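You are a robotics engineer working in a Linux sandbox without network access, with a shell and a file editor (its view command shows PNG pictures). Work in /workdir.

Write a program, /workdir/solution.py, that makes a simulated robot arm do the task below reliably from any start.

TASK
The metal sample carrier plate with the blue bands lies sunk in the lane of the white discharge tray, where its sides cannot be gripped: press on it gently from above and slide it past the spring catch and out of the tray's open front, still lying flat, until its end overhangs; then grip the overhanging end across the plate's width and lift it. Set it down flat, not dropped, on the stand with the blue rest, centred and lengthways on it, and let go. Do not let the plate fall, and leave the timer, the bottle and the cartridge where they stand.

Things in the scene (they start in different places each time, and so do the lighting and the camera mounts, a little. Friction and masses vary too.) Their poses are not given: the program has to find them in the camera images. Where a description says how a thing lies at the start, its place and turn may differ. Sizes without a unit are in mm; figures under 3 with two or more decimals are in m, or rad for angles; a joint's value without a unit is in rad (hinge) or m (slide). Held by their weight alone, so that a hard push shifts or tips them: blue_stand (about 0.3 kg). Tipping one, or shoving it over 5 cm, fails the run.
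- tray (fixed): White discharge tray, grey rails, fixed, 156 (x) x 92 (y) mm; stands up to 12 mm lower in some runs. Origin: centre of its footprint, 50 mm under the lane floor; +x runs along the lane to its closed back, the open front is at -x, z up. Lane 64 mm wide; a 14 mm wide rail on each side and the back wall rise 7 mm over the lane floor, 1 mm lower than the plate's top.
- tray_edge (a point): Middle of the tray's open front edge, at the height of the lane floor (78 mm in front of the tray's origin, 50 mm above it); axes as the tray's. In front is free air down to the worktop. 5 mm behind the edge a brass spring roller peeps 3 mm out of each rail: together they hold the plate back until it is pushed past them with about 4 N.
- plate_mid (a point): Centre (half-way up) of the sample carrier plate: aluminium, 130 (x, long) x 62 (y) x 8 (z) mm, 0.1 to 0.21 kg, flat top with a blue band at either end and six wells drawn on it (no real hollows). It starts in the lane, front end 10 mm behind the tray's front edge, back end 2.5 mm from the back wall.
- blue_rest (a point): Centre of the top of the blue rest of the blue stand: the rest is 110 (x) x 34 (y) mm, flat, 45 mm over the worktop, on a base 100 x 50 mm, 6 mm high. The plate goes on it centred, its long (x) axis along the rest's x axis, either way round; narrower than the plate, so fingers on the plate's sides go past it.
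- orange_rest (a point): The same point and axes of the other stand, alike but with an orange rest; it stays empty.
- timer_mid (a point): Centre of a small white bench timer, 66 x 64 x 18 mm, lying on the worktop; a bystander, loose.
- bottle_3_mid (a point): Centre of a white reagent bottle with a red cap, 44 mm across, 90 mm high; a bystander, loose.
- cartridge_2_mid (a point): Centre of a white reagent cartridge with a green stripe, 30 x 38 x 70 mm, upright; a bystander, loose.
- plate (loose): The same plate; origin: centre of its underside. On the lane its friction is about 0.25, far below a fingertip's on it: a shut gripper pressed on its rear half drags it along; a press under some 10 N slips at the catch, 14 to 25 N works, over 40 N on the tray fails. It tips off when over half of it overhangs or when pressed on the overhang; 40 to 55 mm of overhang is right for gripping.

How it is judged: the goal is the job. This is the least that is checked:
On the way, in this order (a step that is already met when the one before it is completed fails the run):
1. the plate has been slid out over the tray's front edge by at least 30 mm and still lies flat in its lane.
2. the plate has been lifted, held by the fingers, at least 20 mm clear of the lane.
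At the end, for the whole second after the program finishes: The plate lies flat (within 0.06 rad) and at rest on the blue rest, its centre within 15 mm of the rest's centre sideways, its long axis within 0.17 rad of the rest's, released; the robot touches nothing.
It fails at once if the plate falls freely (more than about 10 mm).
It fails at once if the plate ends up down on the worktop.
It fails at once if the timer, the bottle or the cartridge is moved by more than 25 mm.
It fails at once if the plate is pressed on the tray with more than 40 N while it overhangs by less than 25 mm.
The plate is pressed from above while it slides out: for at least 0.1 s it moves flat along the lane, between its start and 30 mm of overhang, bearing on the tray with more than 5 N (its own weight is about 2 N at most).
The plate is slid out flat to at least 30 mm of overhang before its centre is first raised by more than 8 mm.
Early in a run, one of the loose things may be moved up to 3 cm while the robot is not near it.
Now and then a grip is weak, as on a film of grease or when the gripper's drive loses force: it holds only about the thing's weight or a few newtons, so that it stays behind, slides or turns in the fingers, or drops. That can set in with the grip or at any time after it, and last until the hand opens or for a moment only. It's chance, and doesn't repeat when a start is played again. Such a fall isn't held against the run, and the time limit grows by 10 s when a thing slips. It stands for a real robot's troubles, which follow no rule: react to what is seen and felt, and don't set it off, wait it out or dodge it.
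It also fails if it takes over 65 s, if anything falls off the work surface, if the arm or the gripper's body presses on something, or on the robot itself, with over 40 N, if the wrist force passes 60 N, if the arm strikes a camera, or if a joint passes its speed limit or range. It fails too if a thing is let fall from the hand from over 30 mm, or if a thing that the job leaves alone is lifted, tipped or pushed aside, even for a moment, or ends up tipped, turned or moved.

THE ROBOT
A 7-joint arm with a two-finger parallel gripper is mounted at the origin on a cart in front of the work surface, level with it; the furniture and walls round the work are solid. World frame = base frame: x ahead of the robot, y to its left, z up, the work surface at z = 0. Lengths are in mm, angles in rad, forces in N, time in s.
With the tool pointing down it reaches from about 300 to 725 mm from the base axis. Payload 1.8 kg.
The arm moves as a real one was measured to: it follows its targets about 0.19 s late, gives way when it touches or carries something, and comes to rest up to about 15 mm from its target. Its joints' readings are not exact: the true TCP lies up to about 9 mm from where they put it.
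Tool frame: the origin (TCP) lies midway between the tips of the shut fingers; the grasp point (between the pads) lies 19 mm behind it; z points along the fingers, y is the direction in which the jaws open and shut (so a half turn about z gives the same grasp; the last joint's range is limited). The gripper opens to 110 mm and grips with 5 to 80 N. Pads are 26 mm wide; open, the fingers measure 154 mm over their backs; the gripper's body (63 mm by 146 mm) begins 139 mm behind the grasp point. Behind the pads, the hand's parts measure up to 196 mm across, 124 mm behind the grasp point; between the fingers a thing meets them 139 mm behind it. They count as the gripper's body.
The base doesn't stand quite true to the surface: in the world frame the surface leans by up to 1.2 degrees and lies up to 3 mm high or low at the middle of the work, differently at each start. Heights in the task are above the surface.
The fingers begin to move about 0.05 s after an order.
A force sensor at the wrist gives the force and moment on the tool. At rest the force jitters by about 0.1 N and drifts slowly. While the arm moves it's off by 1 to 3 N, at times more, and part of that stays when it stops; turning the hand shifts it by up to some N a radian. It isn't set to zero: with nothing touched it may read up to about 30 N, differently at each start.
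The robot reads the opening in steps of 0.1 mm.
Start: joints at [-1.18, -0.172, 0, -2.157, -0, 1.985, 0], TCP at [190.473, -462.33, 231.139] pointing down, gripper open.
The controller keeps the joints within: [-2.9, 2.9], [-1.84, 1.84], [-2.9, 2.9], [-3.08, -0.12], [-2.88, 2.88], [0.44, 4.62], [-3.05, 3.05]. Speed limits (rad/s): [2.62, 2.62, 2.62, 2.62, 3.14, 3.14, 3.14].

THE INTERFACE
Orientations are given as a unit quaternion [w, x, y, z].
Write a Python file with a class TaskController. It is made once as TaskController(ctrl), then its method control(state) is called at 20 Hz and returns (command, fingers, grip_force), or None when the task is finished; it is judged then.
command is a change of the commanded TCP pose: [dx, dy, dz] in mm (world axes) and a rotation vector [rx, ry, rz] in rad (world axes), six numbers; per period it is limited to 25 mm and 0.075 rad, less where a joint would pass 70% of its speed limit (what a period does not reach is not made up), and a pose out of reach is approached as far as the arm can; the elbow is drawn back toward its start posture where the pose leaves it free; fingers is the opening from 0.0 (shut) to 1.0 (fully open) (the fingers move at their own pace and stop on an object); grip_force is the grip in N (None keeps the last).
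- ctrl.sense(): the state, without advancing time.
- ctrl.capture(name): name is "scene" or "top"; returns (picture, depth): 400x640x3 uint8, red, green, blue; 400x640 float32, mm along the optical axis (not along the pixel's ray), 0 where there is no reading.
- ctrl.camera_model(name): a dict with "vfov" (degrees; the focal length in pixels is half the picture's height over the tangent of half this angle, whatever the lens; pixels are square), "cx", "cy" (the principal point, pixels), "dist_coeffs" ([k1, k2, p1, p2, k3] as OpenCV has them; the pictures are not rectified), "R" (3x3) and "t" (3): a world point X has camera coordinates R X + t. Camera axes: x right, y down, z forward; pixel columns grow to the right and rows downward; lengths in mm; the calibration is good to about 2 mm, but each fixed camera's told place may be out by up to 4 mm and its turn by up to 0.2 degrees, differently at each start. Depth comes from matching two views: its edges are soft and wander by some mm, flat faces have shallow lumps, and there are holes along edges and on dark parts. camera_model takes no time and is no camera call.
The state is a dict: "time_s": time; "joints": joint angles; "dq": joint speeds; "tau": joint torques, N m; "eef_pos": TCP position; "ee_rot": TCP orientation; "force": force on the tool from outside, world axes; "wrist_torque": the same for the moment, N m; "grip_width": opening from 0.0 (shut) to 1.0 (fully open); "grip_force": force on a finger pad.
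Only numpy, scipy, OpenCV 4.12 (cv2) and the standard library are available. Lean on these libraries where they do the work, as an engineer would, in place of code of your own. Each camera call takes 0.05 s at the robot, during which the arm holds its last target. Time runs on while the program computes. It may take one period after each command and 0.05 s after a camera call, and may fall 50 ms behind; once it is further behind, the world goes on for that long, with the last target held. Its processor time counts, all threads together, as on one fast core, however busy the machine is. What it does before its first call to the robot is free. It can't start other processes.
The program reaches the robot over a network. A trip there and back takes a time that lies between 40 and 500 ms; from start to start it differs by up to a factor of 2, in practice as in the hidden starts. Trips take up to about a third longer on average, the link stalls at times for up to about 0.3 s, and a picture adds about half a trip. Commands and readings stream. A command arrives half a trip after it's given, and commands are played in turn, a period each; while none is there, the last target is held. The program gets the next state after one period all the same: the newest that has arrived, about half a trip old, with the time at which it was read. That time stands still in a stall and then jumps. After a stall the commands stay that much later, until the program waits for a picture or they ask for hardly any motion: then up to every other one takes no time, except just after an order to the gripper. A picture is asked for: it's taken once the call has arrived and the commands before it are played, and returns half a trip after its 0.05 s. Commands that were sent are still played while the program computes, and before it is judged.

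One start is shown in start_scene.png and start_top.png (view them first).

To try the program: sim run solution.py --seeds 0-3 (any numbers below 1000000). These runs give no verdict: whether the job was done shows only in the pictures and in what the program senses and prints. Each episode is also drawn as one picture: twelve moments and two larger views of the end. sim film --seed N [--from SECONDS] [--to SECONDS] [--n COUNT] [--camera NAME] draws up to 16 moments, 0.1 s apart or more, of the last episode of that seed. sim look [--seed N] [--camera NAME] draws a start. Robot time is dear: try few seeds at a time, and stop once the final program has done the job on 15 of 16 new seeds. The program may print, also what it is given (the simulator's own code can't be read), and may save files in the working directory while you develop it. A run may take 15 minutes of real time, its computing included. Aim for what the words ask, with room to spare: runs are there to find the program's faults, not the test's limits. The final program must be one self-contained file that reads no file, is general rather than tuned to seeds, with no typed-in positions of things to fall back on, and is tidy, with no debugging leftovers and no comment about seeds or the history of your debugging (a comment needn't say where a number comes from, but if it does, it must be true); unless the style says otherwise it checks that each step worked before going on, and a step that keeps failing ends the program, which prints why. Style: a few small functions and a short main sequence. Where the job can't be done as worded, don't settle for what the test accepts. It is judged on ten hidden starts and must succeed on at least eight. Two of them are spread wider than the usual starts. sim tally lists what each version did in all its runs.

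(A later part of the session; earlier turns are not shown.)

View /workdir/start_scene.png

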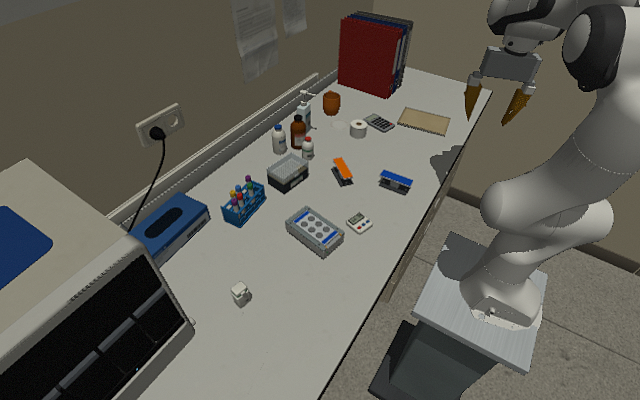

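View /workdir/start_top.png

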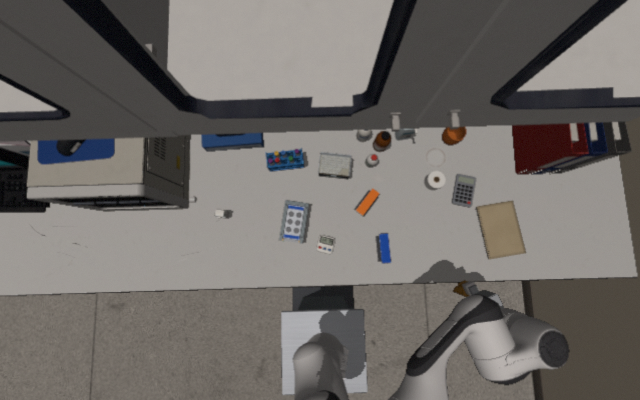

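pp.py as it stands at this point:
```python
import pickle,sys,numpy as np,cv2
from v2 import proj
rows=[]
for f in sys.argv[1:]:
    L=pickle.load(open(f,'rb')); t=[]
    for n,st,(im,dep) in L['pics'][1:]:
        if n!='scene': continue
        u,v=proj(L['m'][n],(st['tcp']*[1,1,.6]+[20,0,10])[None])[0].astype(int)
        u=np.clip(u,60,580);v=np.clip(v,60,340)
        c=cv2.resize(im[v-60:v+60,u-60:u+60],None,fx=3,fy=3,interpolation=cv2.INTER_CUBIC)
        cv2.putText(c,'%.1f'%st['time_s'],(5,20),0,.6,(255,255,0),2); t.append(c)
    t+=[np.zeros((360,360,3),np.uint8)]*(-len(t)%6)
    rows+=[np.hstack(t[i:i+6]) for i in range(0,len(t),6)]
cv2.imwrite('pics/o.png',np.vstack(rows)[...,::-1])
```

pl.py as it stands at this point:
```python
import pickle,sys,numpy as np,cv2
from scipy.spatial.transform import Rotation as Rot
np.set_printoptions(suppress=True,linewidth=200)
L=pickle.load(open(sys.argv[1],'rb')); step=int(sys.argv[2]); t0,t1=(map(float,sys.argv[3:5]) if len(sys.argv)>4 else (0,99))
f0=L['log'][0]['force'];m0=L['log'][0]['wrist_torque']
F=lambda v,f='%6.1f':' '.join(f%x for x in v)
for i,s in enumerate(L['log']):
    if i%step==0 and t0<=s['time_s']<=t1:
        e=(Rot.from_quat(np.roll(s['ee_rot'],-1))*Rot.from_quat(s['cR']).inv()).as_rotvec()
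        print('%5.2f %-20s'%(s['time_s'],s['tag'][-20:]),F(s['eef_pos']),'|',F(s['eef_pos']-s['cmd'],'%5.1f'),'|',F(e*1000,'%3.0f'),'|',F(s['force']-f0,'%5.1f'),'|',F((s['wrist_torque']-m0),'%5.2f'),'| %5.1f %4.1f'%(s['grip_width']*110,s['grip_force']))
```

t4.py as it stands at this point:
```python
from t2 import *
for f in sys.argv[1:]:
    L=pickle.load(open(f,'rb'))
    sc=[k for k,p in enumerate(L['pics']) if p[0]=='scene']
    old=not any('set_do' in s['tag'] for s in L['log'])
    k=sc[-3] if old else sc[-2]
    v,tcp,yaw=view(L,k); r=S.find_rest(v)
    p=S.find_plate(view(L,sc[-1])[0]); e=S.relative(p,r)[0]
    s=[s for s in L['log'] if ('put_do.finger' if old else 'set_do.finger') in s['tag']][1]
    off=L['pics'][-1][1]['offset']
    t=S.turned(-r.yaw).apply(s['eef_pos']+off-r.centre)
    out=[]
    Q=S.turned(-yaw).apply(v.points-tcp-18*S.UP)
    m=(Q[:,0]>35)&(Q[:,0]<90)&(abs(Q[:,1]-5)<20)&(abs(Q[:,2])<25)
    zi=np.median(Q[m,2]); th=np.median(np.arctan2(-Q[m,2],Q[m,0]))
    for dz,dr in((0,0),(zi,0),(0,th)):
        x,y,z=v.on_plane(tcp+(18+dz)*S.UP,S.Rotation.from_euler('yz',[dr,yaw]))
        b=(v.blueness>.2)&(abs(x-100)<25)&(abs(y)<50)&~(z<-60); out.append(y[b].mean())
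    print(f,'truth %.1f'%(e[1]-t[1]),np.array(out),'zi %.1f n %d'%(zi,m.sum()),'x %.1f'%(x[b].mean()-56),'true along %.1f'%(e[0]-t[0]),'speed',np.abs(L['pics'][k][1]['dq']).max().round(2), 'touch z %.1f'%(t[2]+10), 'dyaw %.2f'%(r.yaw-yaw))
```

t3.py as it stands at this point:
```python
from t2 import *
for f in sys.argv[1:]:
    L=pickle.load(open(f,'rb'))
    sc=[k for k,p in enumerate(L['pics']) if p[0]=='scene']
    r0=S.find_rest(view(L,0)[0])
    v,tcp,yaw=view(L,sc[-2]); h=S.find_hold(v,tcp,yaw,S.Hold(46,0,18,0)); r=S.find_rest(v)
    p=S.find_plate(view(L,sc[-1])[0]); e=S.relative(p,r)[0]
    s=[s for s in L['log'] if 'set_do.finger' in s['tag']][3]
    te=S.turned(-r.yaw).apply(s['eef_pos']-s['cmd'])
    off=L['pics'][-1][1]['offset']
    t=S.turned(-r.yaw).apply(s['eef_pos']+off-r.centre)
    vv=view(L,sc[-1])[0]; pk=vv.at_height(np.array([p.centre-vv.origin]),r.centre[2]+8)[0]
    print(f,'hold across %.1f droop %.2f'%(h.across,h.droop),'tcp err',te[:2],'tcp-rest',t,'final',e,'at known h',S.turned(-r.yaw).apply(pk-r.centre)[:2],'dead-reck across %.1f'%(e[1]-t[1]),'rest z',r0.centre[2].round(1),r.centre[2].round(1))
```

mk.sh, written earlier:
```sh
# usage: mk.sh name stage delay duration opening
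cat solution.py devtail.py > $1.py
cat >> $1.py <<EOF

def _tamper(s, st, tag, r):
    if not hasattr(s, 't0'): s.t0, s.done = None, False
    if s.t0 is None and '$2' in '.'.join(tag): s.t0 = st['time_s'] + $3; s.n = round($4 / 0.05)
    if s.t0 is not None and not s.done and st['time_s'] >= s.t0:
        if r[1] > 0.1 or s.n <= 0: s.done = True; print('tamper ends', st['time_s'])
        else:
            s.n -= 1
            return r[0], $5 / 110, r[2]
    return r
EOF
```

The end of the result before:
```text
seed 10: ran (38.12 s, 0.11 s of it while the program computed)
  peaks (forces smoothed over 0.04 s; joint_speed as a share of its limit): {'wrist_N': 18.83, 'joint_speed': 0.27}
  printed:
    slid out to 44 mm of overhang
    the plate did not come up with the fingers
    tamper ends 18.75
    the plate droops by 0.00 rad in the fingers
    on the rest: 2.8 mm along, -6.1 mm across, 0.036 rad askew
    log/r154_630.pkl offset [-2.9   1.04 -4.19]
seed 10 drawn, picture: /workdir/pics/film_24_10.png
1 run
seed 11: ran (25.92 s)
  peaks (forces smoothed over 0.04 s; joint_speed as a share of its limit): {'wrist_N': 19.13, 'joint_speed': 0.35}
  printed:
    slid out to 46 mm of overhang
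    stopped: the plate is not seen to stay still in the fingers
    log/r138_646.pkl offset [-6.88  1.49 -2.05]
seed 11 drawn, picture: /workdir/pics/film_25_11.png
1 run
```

```bash
cd /workdir; python3 pp.py log/r154_630.pkl log/r138_646.pkl; python3 pl.py log/r154_630.pkl 4 15 22 | cut -c1-140;  python3 pl.py log/r138_646.pkl 4 17 22|cut -c1-140
```

View /workdir/pics/o.png

```text
15.09 pick_u.rise.move      423.0   67.2   43.2 |   3.0   0.9 -14.8 |  -3   1  -3 |   0.1  -0.8   0.9 | -0.37 -0.03  0.32 |  61.5  0.9
15.29 pick_u.rise.move      424.6   67.6   45.7 |   6.9   1.6 -26.7 |  -2  -4  -3 |  -0.4  -0.5  -1.6 | -0.37  0.05  0.31 |  61.5  0.9
15.49 pick_u.rise.move      425.4   67.3   56.6 |   9.2   1.6 -25.2 |  -1 -12  -4 |   0.3  -0.6  -1.1 | -0.32 -0.10  0.31 |  61.5  0.8
15.69 pick_u.wait           424.2   67.1   71.3 |   8.2   1.4 -11.8 |  -1 -18  -4 |  -0.5  -1.3   0.5 | -0.35 -0.05  0.30 |  61.5  0.0
16.00 pick_u.move           424.4   67.1   79.8 |   7.0   1.3  -2.9 |  -0 -25  -4 |   0.3  -1.1  -0.3 | -0.36 -0.03  0.30 |  61.5  0.0
16.20 pick_u.move           424.3   67.1   79.7 |  -0.2   0.4  -0.5 |  -0 -24  -4 |   0.2  -1.2  -0.2 | -0.35 -0.04  0.30 |  61.5  0.0
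16.40 pick_u.set_do.lower   424.6   66.9   79.8 |  -1.3   0.1   2.6 |  -0 -24  -4 |   0.1  -1.0  -0.2 | -0.35 -0.01  0.31 |  61.5  0.0
16.60 pick_u.set_do.lower   426.0   67.0   79.3 |   0.1   0.2   7.1 |  -0 -23  -5 |   0.4  -0.8   0.1 | -0.35 -0.06  0.31 |  61.5  0.0
16.80 pick_u.set_do.lower   423.9   66.6   75.1 |  -2.0  -0.2   7.8 |  -1 -14  -5 |   0.5  -0.5   0.2 | -0.35 -0.05  0.31 |  61.5  0.0
17.00 pick_u.set_do.lower   421.6   66.2   70.2 |  -4.4  -0.6   8.0 |  -3  -2  -5 |   0.3  -1.0  -0.3 | -0.35 -0.07  0.31 |  61.5  0.0
17.20 pick_u.set_do.lower   420.8   66.1   65.8 |  -5.2  -0.7   8.6 |  -4   5  -5 |   0.1  -0.9   0.2 | -0.36 -0.10  0.31 |  61.5  0.0
17.40 pick_u.set_do.lower   422.1   66.5   61.2 |  -3.9  -0.3   9.0 |  -3   5  -5 |   0.3  -1.3   0.6 | -0.43 -0.08  0.32 |  61.5  0.2
17.60 pick_u.set_do.lower   423.3   66.6   56.5 |  -2.7  -0.2   9.2 |  -3   4  -6 |   0.0  -1.4   0.2 | -0.42 -0.04  0.33 |  61.5  0.8
17.80 pick_u.set_do.lower   424.4   66.7   51.9 |  -1.5  -0.2   8.8 |  -3   4  -6 |   0.2  -1.1   0.8 | -0.43 -0.02  0.33 |  61.5  0.9
18.00 pick_u.set_do.lower   425.3   66.7   47.4 |  -0.6  -0.1   6.7 |  -2   4  -7 |   0.1  -1.3   0.7 | -0.43 -0.04  0.32 |  61.5  0.9
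18.20 u.set_do.finger.wait  425.9   66.8   44.0 |  -0.1  -0.1   4.5 |  -2   4  -7 |   0.2  -1.5   0.5 | -0.44 -0.05  0.33 |  61.5  0.9
18.40 u.set_do.finger.wait  426.1   66.8   42.3 |   0.2  -0.0   2.8 |  -2   4  -7 |   0.2  -1.3   0.7 | -0.45 -0.05  0.32 |  61.5  0.9
18.60 u.set_do.finger.wait  426.2   66.8   41.9 |   0.2  -0.0   2.4 |  -2   4  -7 |   0.1  -1.2   0.5 | -0.44 -0.05  0.33 |  61.5  0.9
18.80 u.set_do.finger.wait  426.2   66.9   41.9 |   0.3   0.0   2.4 |  -2   4  -7 |   0.1  -1.3   0.5 | -0.44 -0.05  0.32 |  61.5  0.9
19.00 u.set_do.finger.wait  426.1   67.1   41.6 |   0.2   0.3   2.1 |  -2   4  -7 |   0.1  -1.1  -0.1 | -0.36 -0.09  0.31 |  77.1  0.0
19.20 u.set_do.finger.wait  426.0   67.3   41.3 |   0.0   0.4   1.8 |  -2   5  -6 |   0.2  -0.9  -0.2 | -0.36 -0.10  0.30 |  78.0  0.0
19.40 rise.move             426.0   67.3   41.2 |   0.5   0.5  -1.1 |  -2   5  -6 |   0.2  -1.0   0.0 | -0.36 -0.10  0.31 |  78.0  0.0
19.60 rise.move             426.1   67.3   41.3 |   2.4   0.8 -11.9 |  -2   5  -6 |   0.0  -1.0  -0.2 | -0.37 -0.09  0.31 |  78.0  0.0
19.80 rise.move             429.1   67.8   43.5 |   7.8   1.7 -23.9 |  -1  -1  -6 |  -0.2  -1.0  -0.4 | -0.36 -0.08  0.31 |  78.0  0.0
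20.00 rise.move             432.3   68.2   53.0 |  12.8   2.4 -25.4 |   0 -11  -7 |   0.2  -1.8  -0.4 | -0.35 -0.08  0.31 |  78.0  0.0
20.20 move                  431.4   67.9   67.1 |  12.4   2.2 -14.9 |   0 -13  -7 |   0.4  -1.2   0.2 | -0.35 -0.06  0.31 |  78.0  0.0
20.40 move                  430.9   67.7   76.2 |  11.8   2.0 -23.6 |   1 -18  -7 |   0.3  -0.9  -0.0 | -0.36 -0.05  0.31 |  78.0  0.0
20.60 move                  428.7   67.3   83.6 |   9.6   1.6 -50.4 |  -0 -12  -7 |  -0.2  -1.1  -1.3 | -0.37 -0.04  0.31 |  78.0  0.0
20.80 move                  428.8   67.2  109.4 |   9.7   1.5 -60.9 |  -2  -4  -7 |   0.9  -1.6  -1.7 | -0.36 -0.08  0.31 |  78.0  0.0
21.00 move                  430.5   67.3  149.5 |  11.4   1.6 -43.8 |  -2  -7  -7 |   0.4  -1.0   0.7 | -0.35 -0.09  0.31 |  78.0  0.0
21.20 wait                  431.0   67.3  183.0 |  11.9   1.6 -13.4 |  -1 -16  -8 |  -0.1  -1.5   0.8 | -0.35 -0.05  0.32 |  78.0  0.0
21.40 wait                  431.2   67.4  194.8 |  12.1   1.6  -1.6 |  -0 -23  -8 |   0.1  -1.0   0.0 | -0.36 -0.04  0.31 |  78.0  0.0
21.72 pick_u.move           430.6   67.2  194.7 |   9.2   0.1  -1.7 |  -0 -22  -8 |   0.4  -0.9  -0.4 | -0.38 -0.04  0.31 |  84.5  0.0
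21.92 pick_u.move           430.6   67.5  194.7 |   7.6  -0.5  -1.2 |  -0 -22  -7 |   0.4  -1.2  -0.1 | -0.36 -0.04  0.30 |  87.9  0.0
17.00 put_do.move           414.6  107.2  158.8 |   6.5   1.0 -32.4 |  -4 -12  -5 |   0.9   0.2  -0.6 | -0.04  0.07  0.10 |  58.8 49.8
17.20 put_do.move           414.9  107.2  183.8 |   1.0  11.4  -7.3 |  -1 -21 -26 |   0.4  -0.1   0.0 | -0.03  0.11  0.10 |  58.8 49.8
17.40 put_do.move           415.6  104.8  187.3 | -14.6  38.2  -3.8 |   3 -23 -88 |   0.2   0.9  -0.9 |  0.04  0.15  0.11 |  58.8 49.8
17.60 put_do.move           421.1   89.6  187.6 | -33.6  67.0  -3.5 |  17 -19 -141 |   0.4   1.6  -1.2 |  0.08  0.22  0.11 |  58.8 49.8
17.80 put_do.move           439.4   53.3  189.4 | -44.2  82.4  -1.7 |  26 -20 -174 |   0.9   0.6   0.3 | -0.05  0.17  0.11 |  58.8 49.8
18.00 put_do.move           465.7    3.5  190.9 | -46.7  84.3  -0.2 |  30 -23 -186 |   0.2  -0.3  -1.3 | -0.14  0.16  0.11 |  58.8 49.8
18.20 put_do.move           495.3  -51.6  191.7 | -41.7  73.1   0.6 |  22 -30 -170 |   0.4   0.2  -1.4 | -0.14  0.05  0.12 |  61.3  2.1
18.40 put_do.move           523.3 -104.3  192.5 | -30.0  49.7   1.4 |   2 -36 -130 |   1.0  -0.6   0.2 | -0.19  0.09  0.13 |  61.5  0.0
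18.60 put_do.move           543.8 -141.4  192.3 | -15.3  22.9   1.2 |  -6 -33 -76 |   0.5  -0.1   0.3 | -0.19  0.07  0.13 |  61.5  0.0
18.80 put_do.wait           555.9 -161.5  190.5 |  -3.1   2.8  -0.7 | -11 -27 -37 |   1.1  -0.5  -0.1 | -0.20  0.05  0.14 |  61.5  0.0
19.00 put_do.wait           559.9 -164.5  189.0 |   0.8  -0.2  -2.1 | -12 -23 -26 |   0.7   0.2  -0.0 | -0.11  0.08  0.15 |  61.5  0.0
19.32 put_do.move           561.0 -161.8  189.5 |   1.9   2.6  -1.7 | -10 -23 -22 |   0.9   0.5   0.2 | -0.07  0.10  0.15 |  61.5  0.0
19.52 put_do.move           560.9 -162.1  189.4 |   1.8   2.2  -1.7 |  -9 -23 -22 |   0.8   0.5   0.2 | -0.10  0.11  0.14 |  61.5  0.0
19.73 put_do.move           561.0 -161.7  189.3 |   2.0   2.6  -1.8 |  -8 -23   8 |   0.9   0.4   0.1 | -0.09  0.10  0.14 |  61.5  0.0
19.93 put_do.move           561.0 -161.8  189.2 |   2.0   2.5  -1.9 |  -8 -23 117 |   0.9   0.3   0.3 | -0.08  0.10  0.15 |  61.5  0.0
20.12 put_do.move           560.7 -162.9  189.2 |   1.7   1.4  -1.9 |  -8 -23 181 |   1.0   0.4   0.1 | -0.11  0.11  0.15 |  61.5  0.0
20.32 put_do.move           560.9 -162.7  189.2 |   1.8   1.6  -1.9 |  -7 -24 136 |   0.6   0.3   0.4 | -0.08  0.11  0.13 |  61.5  0.0
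20.52 put_do.wait           561.1 -162.1  189.2 |   2.0   2.2  -2.0 |  -5 -24  42 |   0.7   0.1   0.2 | -0.07  0.09  0.13 |  61.5  0.0
20.73 put_do.wait           561.2 -161.9  189.1 |   2.1   2.4  -2.0 |  -4 -24   9 |   0.4   0.4   0.1 | -0.06  0.09  0.12 |  61.5  0.0
20.93 put_do.move           561.2 -161.9  189.1 |   2.1   2.4  -2.0 |  -3 -25   3 |   0.4   0.1   0.4 | -0.07  0.10  0.12 |  61.5  0.0
21.25 put_do.move           561.3 -161.7  189.1 |   2.2   2.6  -2.1 |  -2 -25   2 |   0.6   0.5   0.2 | -0.07  0.09  0.12 |  61.5  0.0
21.45 put_do.move           561.4 -161.5  189.0 |   2.3   2.8  -2.1 |  -1 -25  15 |   0.4   0.3   0.4 | -0.08  0.10  0.13 |  61.5  0.0
21.65 put_do.move           561.5 -161.3  189.0 |   2.4   3.0  -2.1 |  -2 -25 104 |   0.5   0.6   0.0 | -0.08  0.10  0.13 |  61.5  0.0
21.85 put_do.move           561.4 -161.3  189.0 |   2.4   3.0  -2.1 |  -2 -25 177 |   0.3  -0.2   0.3 | -0.07  0.10  0.13 |  61.5  0.0
```

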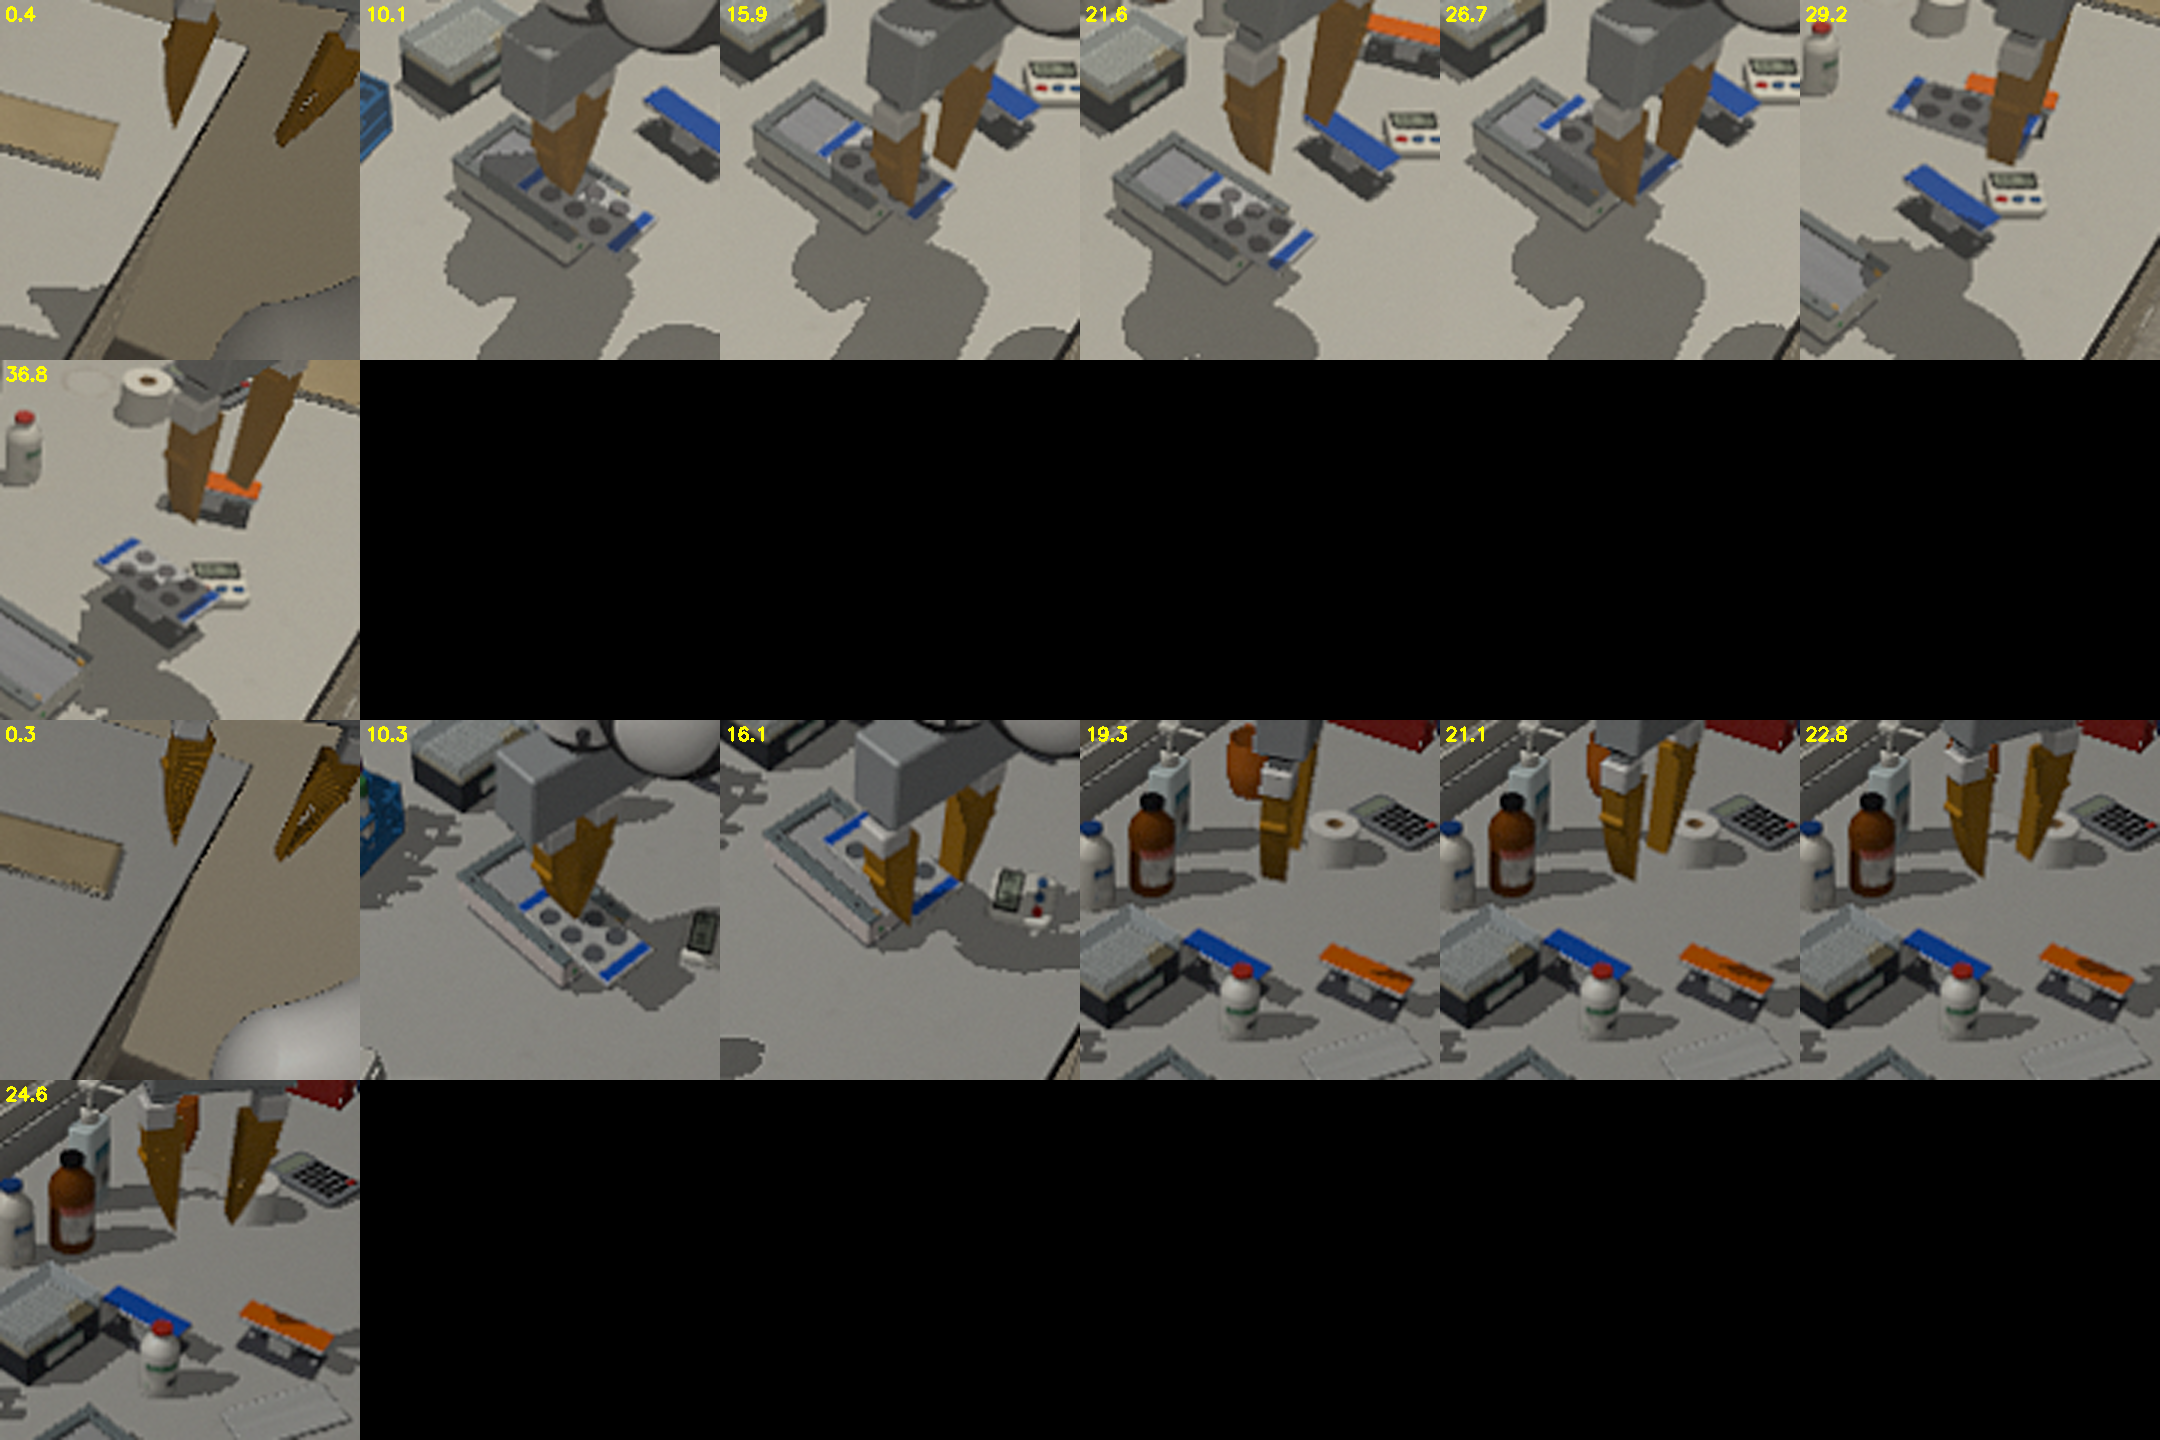

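```bash
cd /workdir; python3 t4.py log/r154_630.pkl; python3 t3.py log/r154_630.pkl; python3 pl.py log/r154_630.pkl 4 31 37|cut -c1-140; bash mk.sh devB put_down 2.0 99 61.1;  sim run devB.py --seeds 11;  python3 pp.py log/r138_646.pkl;python3 pl.py log/r138_646.pkl 4 17 42|cut -c1-140
```

View /workdir/pics/o.png

```text
log/r154_630.pkl truth -176.7 [6.09 6.26 6.33] zi 0.1 n 171 x 46.9 true along 54.0 speed 0.07 touch z 2.0 dyaw -0.34
log/r154_630.pkl hold across 6.1 droop 0.00 tcp err [0.17 0.02] tcp-rest [-51.1  170.6   -8.82] final [ 2.76 -6.13  9.24] at known h [ 3.49 -7.27] dead-reck across -176.7 rest z 47.5 47.2
31.15 put_do                395.7 -108.1   62.9 |  -1.8   1.4   0.4 |   8  10   9 |   0.4  -0.8  -2.8 | -0.37  0.02  0.27 |  58.8 50.0
31.35 .lay_on.set_do.lower  395.7 -108.5   59.8 |  -1.8   1.0  -1.0 |   7  12   8 |   0.2  -0.8  -1.4 | -0.36  0.01  0.27 |  58.8 50.0
31.55 .lay_on.set_do.lower  396.8 -109.1   60.2 |  -0.7   0.4   2.5 |   6   9   6 |  -0.1  -0.9  -1.8 | -0.36 -0.00  0.26 |  58.8 50.0
31.75 .lay_on.set_do.lower  398.2 -109.5   59.5 |   0.7   0.1   5.0 |   5   5   5 |   0.4  -0.8  -1.5 | -0.35 -0.00  0.26 |  58.8 50.0
31.89 .lay_on.set_do.lower  398.5 -109.5   57.4 |   1.0  -0.0   5.3 |   4   4   5 |   0.3  -0.8  -1.7 | -0.35  0.01  0.27 |  58.8 50.0
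32.15 .lay_on.set_do.lower  398.0 -109.4   53.0 |   0.5   0.1   4.1 |   4   4   4 |   0.2  -1.1  -1.8 | -0.35  0.02  0.26 |  58.8 50.0
32.35 .lay_on.set_do.lower  398.0 -109.5   50.8 |   0.5   0.0   5.1 |   3   4   3 |  -0.0  -1.0  -1.7 | -0.35  0.01  0.26 |  58.8 50.0
32.55 .lay_on.set_do.lower  398.0 -109.4   48.0 |   0.5   0.1   5.5 |   3   2   2 |  -0.1  -0.8  -1.9 | -0.35  0.01  0.25 |  58.8 50.0
32.68 .lay_on.set_do.lower  397.9 -109.4   45.8 |   0.4   0.1   5.7 |   2   2   1 |   0.1  -0.9  -1.7 | -0.35  0.02  0.26 |  58.8 50.0
32.95 .lay_on.set_do.lower  397.6 -109.4   41.5 |   0.1   0.1   3.8 |   2   2   1 |   0.1  -1.2  -1.4 | -0.33  0.02  0.26 |  58.8 50.0
33.15 n.set_do.finger.wait  398.3 -109.5   41.4 |   0.7  -0.0   3.7 |   2   0   0 |  -0.4  -0.9  -0.1 | -0.36  0.06  0.27 |  59.7 11.8
33.35 n.set_do.finger.wait  399.2 -109.8   41.3 |   1.7  -0.3   3.6 |   1  -2  -1 |  -0.8  -0.8   0.9 | -0.32  0.14  0.25 |  59.7 12.0
33.55 .lay_on.set_do.lower  399.3 -109.8   41.3 |   1.8  -0.3   4.4 |   1  -3  -1 |  -0.6  -0.9   0.8 | -0.32  0.13  0.26 |  59.7 12.0
33.75 .lay_on.set_do.lower  399.3 -109.8   41.3 |   1.8  -0.3   7.6 |   0  -3  -1 |  -0.6  -0.8   0.9 | -0.31  0.13  0.24 |  59.7 12.0
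33.95 n.set_do.finger.wait  399.7 -109.9   41.2 |   2.2  -0.4   9.1 |   0  -4  -2 |  -1.0  -0.7   3.2 | -0.29  0.32  0.25 |  59.7 12.0
34.15 n.set_do.finger.wait  400.8 -110.1   40.6 |   3.3  -0.6   8.5 |  -1  -8  -3 |   0.1  -1.2   0.8 | -0.35 -0.06  0.25 |  70.7  0.0
34.35 n.set_do.finger.wait  400.0 -109.8   35.9 |   2.5  -0.3   3.8 |  -0  -6  -3 |   0.1  -0.7  -0.0 | -0.33 -0.04  0.26 |  77.9  0.0
34.55 rise.move             399.5 -109.7   34.2 |   2.5  -0.3  -0.7 |   0  -4  -3 |   0.0  -1.5  -0.1 | -0.34 -0.04  0.25 |  78.0  0.0
34.75 rise.move             399.6 -109.7   34.2 |   4.3  -0.8 -11.9 |   0  -4  -4 |   0.2  -1.4   0.1 | -0.34 -0.04  0.26 |  78.0  0.0
34.95 rise.move             399.7 -109.8   34.4 |   6.7  -1.5 -26.2 |  -0  -4  -4 |  -0.1  -1.0  -0.2 | -0.33 -0.03  0.26 |  78.0  0.0
35.15 rise.move             403.1 -110.6   40.6 |  11.9  -2.8 -31.2 |  -3 -16  -3 |  -0.0  -1.3  -0.3 | -0.34 -0.08  0.24 |  78.0  0.0
35.35 move                  402.1 -110.1   53.9 |  11.4  -2.5 -21.5 |  -3 -20  -4 |   0.2  -0.6   0.0 | -0.33  0.00  0.24 |  78.0  0.0
35.55 move                  401.1 -109.7   66.6 |  10.4  -2.0 -27.7 |  -4 -25  -4 |   0.1  -1.0   0.4 | -0.31  0.02  0.24 |  78.0  0.0
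35.75 move                  400.0 -109.3   72.7 |   9.2  -1.7 -57.8 |  -4 -26  -4 |  -0.1  -1.0  -0.9 | -0.32  0.02  0.25 |  78.0  0.0
35.95 move                  397.9 -108.7   89.3 |   7.1  -1.1 -79.6 |  -0 -15  -3 |   0.3  -1.1  -1.2 | -0.32  0.01  0.25 |  78.0  0.0
36.15 move                  399.6 -109.1  127.0 |   8.8  -1.5 -66.1 |   1 -13  -3 |   0.4  -1.4   0.5 | -0.35 -0.03  0.24 |  78.0  0.0
36.35 wait                  400.8 -109.5  168.5 |  10.1  -1.8 -27.9 |  -1 -21  -3 |   0.5  -1.1   0.4 | -0.33 -0.01  0.26 |  78.0  0.0
36.55 wait                  401.1 -109.6  192.5 |  10.4  -2.0  -4.0 |  -3 -31  -3 |   0.2  -0.9   1.2 | -0.34  0.03  0.25 |  78.0  0.0
seed 11: ran (34.62 s, 0.17 s of it while the program computed)
  peaks (forces smoothed over 0.04 s; joint_speed as a share of its limit): {'wrist_N': 19.0, 'joint_speed': 0.35}
  printed:
    slid out to 46 mm of overhang
    the plate droops by 1.46 rad in the fingers
    tamper ends 27.2917
    stopped: the plate is not to be seen
    log/r138_646.pkl offset [-8.02  0.92 -2.  ]
seed 11 drawn, picture: /workdir/pics/film_26_11.png
1 run
17.12 put_do.move           415.5  107.2  158.0 |   6.5   1.0 -32.2 |  -4 -12  -5 |   0.5   0.2  -0.2 | -0.02  0.07  0.10 |  58.8 49.9
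17.32 put_do.move           415.8  107.3  182.9 |   1.1  11.4  -7.3 |  -2 -21 -26 |   0.3   0.4   0.2 | -0.02  0.10  0.09 |  58.8 49.9
17.52 put_do.move           416.6  104.9  186.4 | -14.7  38.3  -3.9 |   2 -23 -87 |   0.7   1.1  -1.1 |  0.05  0.14  0.09 |  58.8 49.9
17.72 put_do.move           422.2   89.7  186.8 | -33.7  67.0  -3.4 |  17 -20 -140 |   0.1   0.9  -0.4 |  0.05  0.14  0.10 |  58.5 16.8
17.92 put_do.move           440.5   53.3  188.5 | -44.5  82.5  -1.7 |  26 -20 -174 |  -0.6   0.9   0.0 | -0.04  0.17  0.11 |  52.2 80.6
18.12 put_do.move           467.1    3.5  190.0 | -46.9  84.4  -0.2 |  30 -23 -185 |  -0.5  -0.4  -0.6 | -0.11  0.16  0.11 |  52.1 80.5
18.32 put_do.move           496.8  -51.8  190.6 | -41.9  73.1   0.4 |  21 -30 -169 |   0.0   0.2  -1.2 | -0.16  0.13  0.12 |  60.2  7.1
18.52 put_do.move           524.6 -104.7  190.5 | -30.5  49.6   0.3 |   1 -36 -130 |   0.8  -0.7  -1.2 | -0.19  0.01  0.12 |  61.2  2.9
18.72 put_do.move           544.4 -141.2  190.6 | -16.6  23.4   0.3 |  -5 -30 -76 |   1.1   0.0  -0.8 | -0.22  0.07  0.13 |  61.2  2.7
18.92 put_do.wait           556.9 -161.7  187.9 |  -4.0   2.8  -2.3 | -11 -25 -37 |   1.3  -0.2  -0.6 | -0.23  0.05  0.14 |  61.2  2.7
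19.12 put_do.wait           560.8 -164.8  185.5 |  -0.1  -0.2  -4.7 | -12 -20 -26 |   0.7   0.6  -1.0 | -0.10  0.08  0.14 |  61.2  2.7
19.44 put_do                562.1 -161.9  186.1 |  -1.1   2.3  -3.6 | -10 -20 -13 |   0.9   0.8  -1.0 | -0.08  0.09  0.14 |  61.2  2.7
19.64 put_do                562.2 -162.3  186.2 | -17.6  -0.8   1.0 |  -9 -20  51 |   0.5   0.6  -0.8 | -0.10  0.14  0.13 |  61.2  2.7
19.84 put_do                569.0 -160.8  186.0 | -37.7  -3.8   8.0 |  -9 -23 131 |  -0.2   0.2  -0.9 | -0.13  0.21  0.14 |  61.2  2.7
20.04 put_do                589.3 -155.9  182.1 | -44.3  -3.3  11.2 |  -9 -26 154 |  -0.2   0.1  -1.0 | -0.10  0.17  0.13 |  61.2  2.7
20.24 put_do                616.4 -150.1  174.1 | -33.8  -0.2   7.6 |  -9 -25 117 |   0.8   0.5   0.1 | -0.06  0.09  0.13 |  61.2  2.7
20.44 put_do                639.6 -146.9  165.8 | -12.9   2.6   0.3 | -10 -22  44 |   1.3   0.3  -1.0 | -0.04  0.00  0.12 |  61.2  2.7
20.64 put_do                650.5 -146.9  161.0 |  -1.9   2.7  -2.3 | -11 -19  12 |   0.8   0.3  -1.2 | -0.03  0.06  0.12 |  61.2  2.7
20.84 put_do                652.0 -148.1  160.3 |  -0.4   1.4  -2.6 |  -7 -17   3 |   0.4   0.5  -0.7 | -0.05  0.11  0.11 |  61.2  2.7
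21.04 put_do                652.1 -148.6  160.1 |  -0.3   0.9  -2.8 |  -3 -16  -0 |   0.3   0.3  -0.8 | -0.10  0.12  0.12 |  61.2  2.7
21.24 put_do.lay_on.lower   652.5 -148.1  160.0 |   0.0   1.5   0.1 |   1 -14  -2 |   0.3   0.5  -0.5 | -0.09  0.12  0.12 |  61.2  2.7
21.44 put_do.lay_on.lower   652.9 -147.3  158.7 |   0.4   2.3   1.8 |   5 -13  -2 |   0.5   0.2  -0.5 | -0.09  0.10  0.12 |  61.2  2.7
21.64 put_do.lay_on.lower   652.3 -146.6  155.6 |  -0.1   2.9   1.6 |   9  -9  -3 |   0.4   0.2  -1.1 | -0.10  0.05  0.11 |  61.2  2.7
21.84 put_do.lay_on.lower   651.7 -146.1  152.5 |  -0.7   3.4   1.6 |  12  -5  -3 |   0.4   0.2  -0.2 | -0.10  0.06  0.12 |  61.2  2.7
22.04 put_do.lay_on.swing_  652.2 -146.0  152.1 |   6.0   3.3   2.1 |  14  -6  -4 |   0.4   0.3   1.3 | -0.10  0.11  0.11 |  61.2  2.7
22.24 put_do.lay_on.swing_  652.2 -146.1  152.0 |  14.4   2.8   3.8 |  17  -6  -5 |   0.6   0.6   1.5 | -0.03  0.11  0.12 |  61.2  2.7
22.44 put_do.lay_on.swing_  650.8 -146.0  150.9 |  21.1   2.6   5.2 |  19  -4  -6 |   1.2   1.0   2.8 |  0.19  0.04  0.11 |  61.2  2.8
22.64 put_do.lay_on.swing_  642.8 -144.9  148.6 |  21.0   3.3   5.9 |  24   6  -7 |   0.8   0.6   2.2 |  0.06  0.06  0.11 |  61.2  2.9
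22.84 put_do.lay_on.swing_  632.8 -144.6  145.6 |  18.6   3.2   6.6 |  26  14 -10 |   0.6   0.6   2.2 |  0.09  0.16  0.12 |  61.2  3.0
23.04 put_do.lay_on.swing_  624.2 -144.1  142.2 |  17.3   3.4   7.5 |  27  16 -11 |  -0.3   1.2   2.6 |  0.09  0.22  0.12 |  61.2  3.1
23.24 put_do.lay_on.swing_  616.0 -144.0  137.6 |  16.1   3.2   7.7 |  26  17 -12 |  -0.1   0.6   2.0 |  0.02  0.30  0.13 |  61.2  3.1
23.44 put_do.lay_on.swing_  608.0 -143.7  132.4 |  14.7   3.2   7.9 |  26  19 -13 |  -0.1   0.9   2.0 | -0.00  0.31  0.15 |  61.2  3.0
23.64 put_do.lay_on.swing_  600.5 -143.4  126.6 |  13.4   3.2   7.9 |  26  21 -15 |  -0.6   0.8   1.6 | -0.02  0.33  0.14 |  61.2  2.7
23.84 put_do.lay_on.swing_  593.6 -143.1  120.0 |  12.1   3.3   7.7 |  26  22 -16 |  -0.6   0.7   1.3 | -0.04  0.32  0.15 |  61.2  2.4
24.04 .lay_on.set_do.lower  587.4 -142.9  113.0 |   8.6   3.4   6.6 |  26  23 -18 |  -0.1   0.4   0.6 | -0.07  0.30  0.15 |  61.2  2.2
24.24 .lay_on.set_do.lower  582.3 -142.8  106.0 |   3.4   3.5   4.8 |  26  24 -19 |  -0.4   0.3   0.6 | -0.07  0.37  0.15 |  61.2  2.1
24.44 .lay_on.set_do.lower  579.6 -143.3  100.4 |   0.8   3.0   4.4 |  23  23 -18 |  -1.1   0.7   1.0 | -0.07  0.47  0.16 |  61.2  2.1
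24.64 .lay_on.set_do.lower  578.0 -144.0   95.5 |  -0.9   2.3   4.7 |  19  21 -16 |  -1.3   0.4   0.2 | -0.07  0.48  0.17 |  61.2  2.0
24.84 .lay_on.set_do.lower  576.7 -144.2   91.4 |  -2.2   2.1   5.8 |  18  19 -15 |  -1.1   0.0   0.6 | -0.09  0.49  0.16 |  61.2  1.9
25.04 .lay_on.set_do.lower  575.8 -144.5   87.5 |  -3.1   1.8   7.1 |  15  16 -14 |  -0.2   0.2   0.1 | -0.10  0.49  0.15 |  61.2  1.8
25.24 .lay_on.set_do.lower  575.2 -144.7   83.8 |  -3.7   1.6   8.7 |  12  12 -12 |  -0.8  -0.0   0.6 | -0.10  0.46  0.15 |  61.2  1.6
25.44 .lay_on.set_do.lower  576.3 -145.1   79.9 |  -2.6   1.2   9.9 |  10   6 -10 |   0.0   0.0   0.1 | -0.08  0.04  0.11 |  61.1  0.0
25.64 .lay_on.set_do.lower  580.1 -145.3   75.7 |   1.2   1.0  11.0 |   7  -2  -9 |   0.9   0.5   0.4 | -0.08  0.03  0.12 |  61.1  0.0
25.84 .lay_on.set_do.lower  580.9 -145.5   70.4 |   2.0   0.8  10.9 |   6  -2  -8 |   0.6   0.3   0.5 | -0.07  0.03  0.12 |  61.1  0.0
26.04 .lay_on.set_do.lower  580.7 -145.9   65.0 |   1.8   0.4  10.7 |   5  -2  -7 |   0.6   0.4   0.1 | -0.08  0.04  0.12 |  61.1  0.0
26.24 .lay_on.set_do.lower  580.6 -146.2   60.0 |   1.7   0.1  10.8 |   4  -2  -7 |   0.7  -0.1   0.8 | -0.09 -0.01  0.11 |  61.1  0.1
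26.44 .lay_on.set_do.lower  581.2 -147.0   55.9 |   2.3  -0.7  11.9 |   3  -4  -6 |   1.0  -0.0   1.2 | -0.14 -0.05  0.11 |  61.1  0.4
26.64 n.set_do.finger.wait  581.9 -147.3   53.0 |   3.0  -1.0  10.3 |   2  -7  -6 |   0.6   0.1   3.4 | -0.03  0.04  0.12 |  61.1  1.2
26.84 n.set_do.finger.wait  582.3 -147.4   51.7 |   3.5  -1.1   9.1 |   2  -8  -6 |   0.8  -0.0   3.5 | -0.02  0.06  0.12 |  61.1  1.4
27.04 n.set_do.finger.wait  582.3 -147.4   51.7 |   3.5  -1.1   9.1 |   2  -8  -6 |   0.6  -0.1   3.7 | -0.01  0.07  0.13 |  61.1  1.4
27.24 .lay_on.set_do.lower  582.3 -147.4   51.7 |   3.5  -1.1  14.3 |   2  -8  -6 |   0.6  -0.1   3.6 | -0.01  0.08  0.12 |  61.1  1.4
27.44 n.set_do.finger.wait  583.0 -148.0   50.5 |   4.2  -1.7  13.0 |   1 -10  -6 |   1.0  -0.8   4.8 | -0.31 -0.06  0.10 |  69.5  1.8
27.64 n.set_do.finger.wait  583.6 -149.4   47.8 |   4.7  -3.1  10.3 |  -0 -12  -7 |   1.0  -1.1   3.3 | -0.18 -0.15  0.08 |  77.9  1.2
27.84 rise.move             583.2 -148.9   45.7 |   4.4  -2.7   7.9 |   0 -10  -6 |   0.6  -0.7   2.4 | -0.16 -0.04  0.10 |  78.0  0.7
28.04 rise.move             582.5 -148.3   44.4 |   4.7  -2.3  -0.9 |   1  -8  -6 |   0.5   0.2   0.8 | -0.09  0.02  0.11 |  78.0  0.1
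28.24 rise.move             581.8 -147.7   43.6 |   6.1  -2.2 -16.0 |   1  -6  -5 |   1.2  -0.3   1.4 | -0.18 -0.10  0.10 |  78.0  0.4
28.44 rise.move             583.8 -147.9   47.9 |  10.2  -3.0 -26.9 |  -0 -13  -4 |   0.5   0.5  -0.9 | -0.06  0.09  0.11 |  78.0  0.0
28.64 rise.move             586.3 -147.6   61.4 |  14.1  -2.9 -23.1 |  -2 -25  -3 |   0.6   0.6  -0.2 | -0.06  0.09  0.12 |  78.0  0.0
28.84 move                  585.0 -147.0   76.6 |  13.0  -2.4 -12.7 |  -2 -28  -3 |   0.4   0.1   1.0 | -0.06  0.09  0.11 |  78.0  0.0
29.04 move                  584.3 -146.8   84.0 |  12.2  -2.3 -30.6 |  -2 -29  -3 |   0.7   0.4  -0.1 | -0.06  0.08  0.11 |  78.0  0.0
29.24 move                  581.2 -145.9   93.7 |   9.1  -1.3 -58.3 |  -0 -23  -2 |   0.7   0.2  -1.0 | -0.06  0.12  0.11 |  78.0  0.0
29.44 move                  580.5 -145.2  126.4 |   8.5  -0.6 -55.6 |   2 -20  -1 |   1.2   0.7  -0.6 | -0.07  0.08  0.11 |  78.0  0.0
29.64 wait                  581.1 -145.1  167.2 |   9.1  -0.5 -22.7 |   2 -26  -1 |   0.6   1.1   0.7 | -0.08  0.09  0.11 |  78.0  0.0
29.84 wait                  581.2 -145.1  188.9 |   9.1  -0.6  -0.9 |   1 -34  -0 |   0.7   0.5   1.7 | -0.07  0.10  0.11 |  78.0  0.0
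30.29 search.move           580.5 -145.0  189.8 |  -0.2   0.1  -0.0 |   1 -32  -0 |   0.4   0.3   0.2 | -0.07  0.10  0.12 |  78.0  0.0
30.49 search.move           581.0 -144.7  189.8 | -26.2   2.4  -0.1 |   1 -32   1 |  -0.4   0.6  -0.1 | -0.07  0.20  0.12 |  78.0  0.0
30.69 search.move           594.4 -144.9  191.8 | -27.4   3.3   1.9 |   0 -35   6 |   0.0   0.1   0.4 | -0.07  0.18  0.12 |  78.0  0.0
30.89 search.wait           616.4 -146.9  191.7 |  -5.4   1.3   1.9 |   0 -37  11 |   1.6   0.2   0.9 | -0.07  0.01  0.12 |  78.0  0.0
31.34 search.move           626.2 -148.9  187.9 |   5.8  -3.6  -2.1 |   1 -32  12 |   0.5   0.2   0.4 | -0.07  0.10  0.12 |  78.0  0.0
31.54 search.move           626.4 -148.6  188.3 |  16.6 -25.8  -2.4 |   1 -32  11 |   0.3   0.1   0.3 | -0.13  0.12  0.11 |  78.0  0.0
31.74 search.move           626.8 -138.7  187.7 |  36.1 -56.4  -4.3 |   5 -30   9 |   1.1  -0.5   0.5 | -0.25  0.02  0.11 |  78.0  0.0
31.94 search.move           616.3 -104.6  186.5 |  49.4 -72.8  -7.2 |  12 -16   9 |   1.2  -0.6  -0.6 | -0.21 -0.01  0.11 |  78.0  0.0
32.14 search.move           593.1  -52.0  189.7 |  50.1 -70.6  -5.7 |  16   1  12 |   0.9   0.2   1.2 | -0.12 -0.02  0.11 |  78.0  0.0
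32.34 search.move           565.0    2.8  194.1 |  41.1 -56.3  -2.7 |  14  11  15 |   0.0   0.2   0.3 | -0.05  0.01  0.11 |  78.0  0.0
32.54 search.move           539.5   47.9  196.4 |  26.2 -33.7  -1.2 |   6  13  17 |   0.3   1.4  -0.3 |  0.03  0.03  0.12 |  78.0  0.0
32.74 search.wait           521.8   76.0  197.3 |   9.9  -8.5  -0.3 |  -2  12  18 |  -0.1   1.6   0.0 |  0.08  0.05  0.11 |  78.0  0.0
32.94 search.wait           515.0   83.8  197.6 |   3.1  -0.6   0.0 |  -5  10  16 |   0.5   0.9   0.4 |  0.01  0.04  0.11 |  78.0  0.0
```

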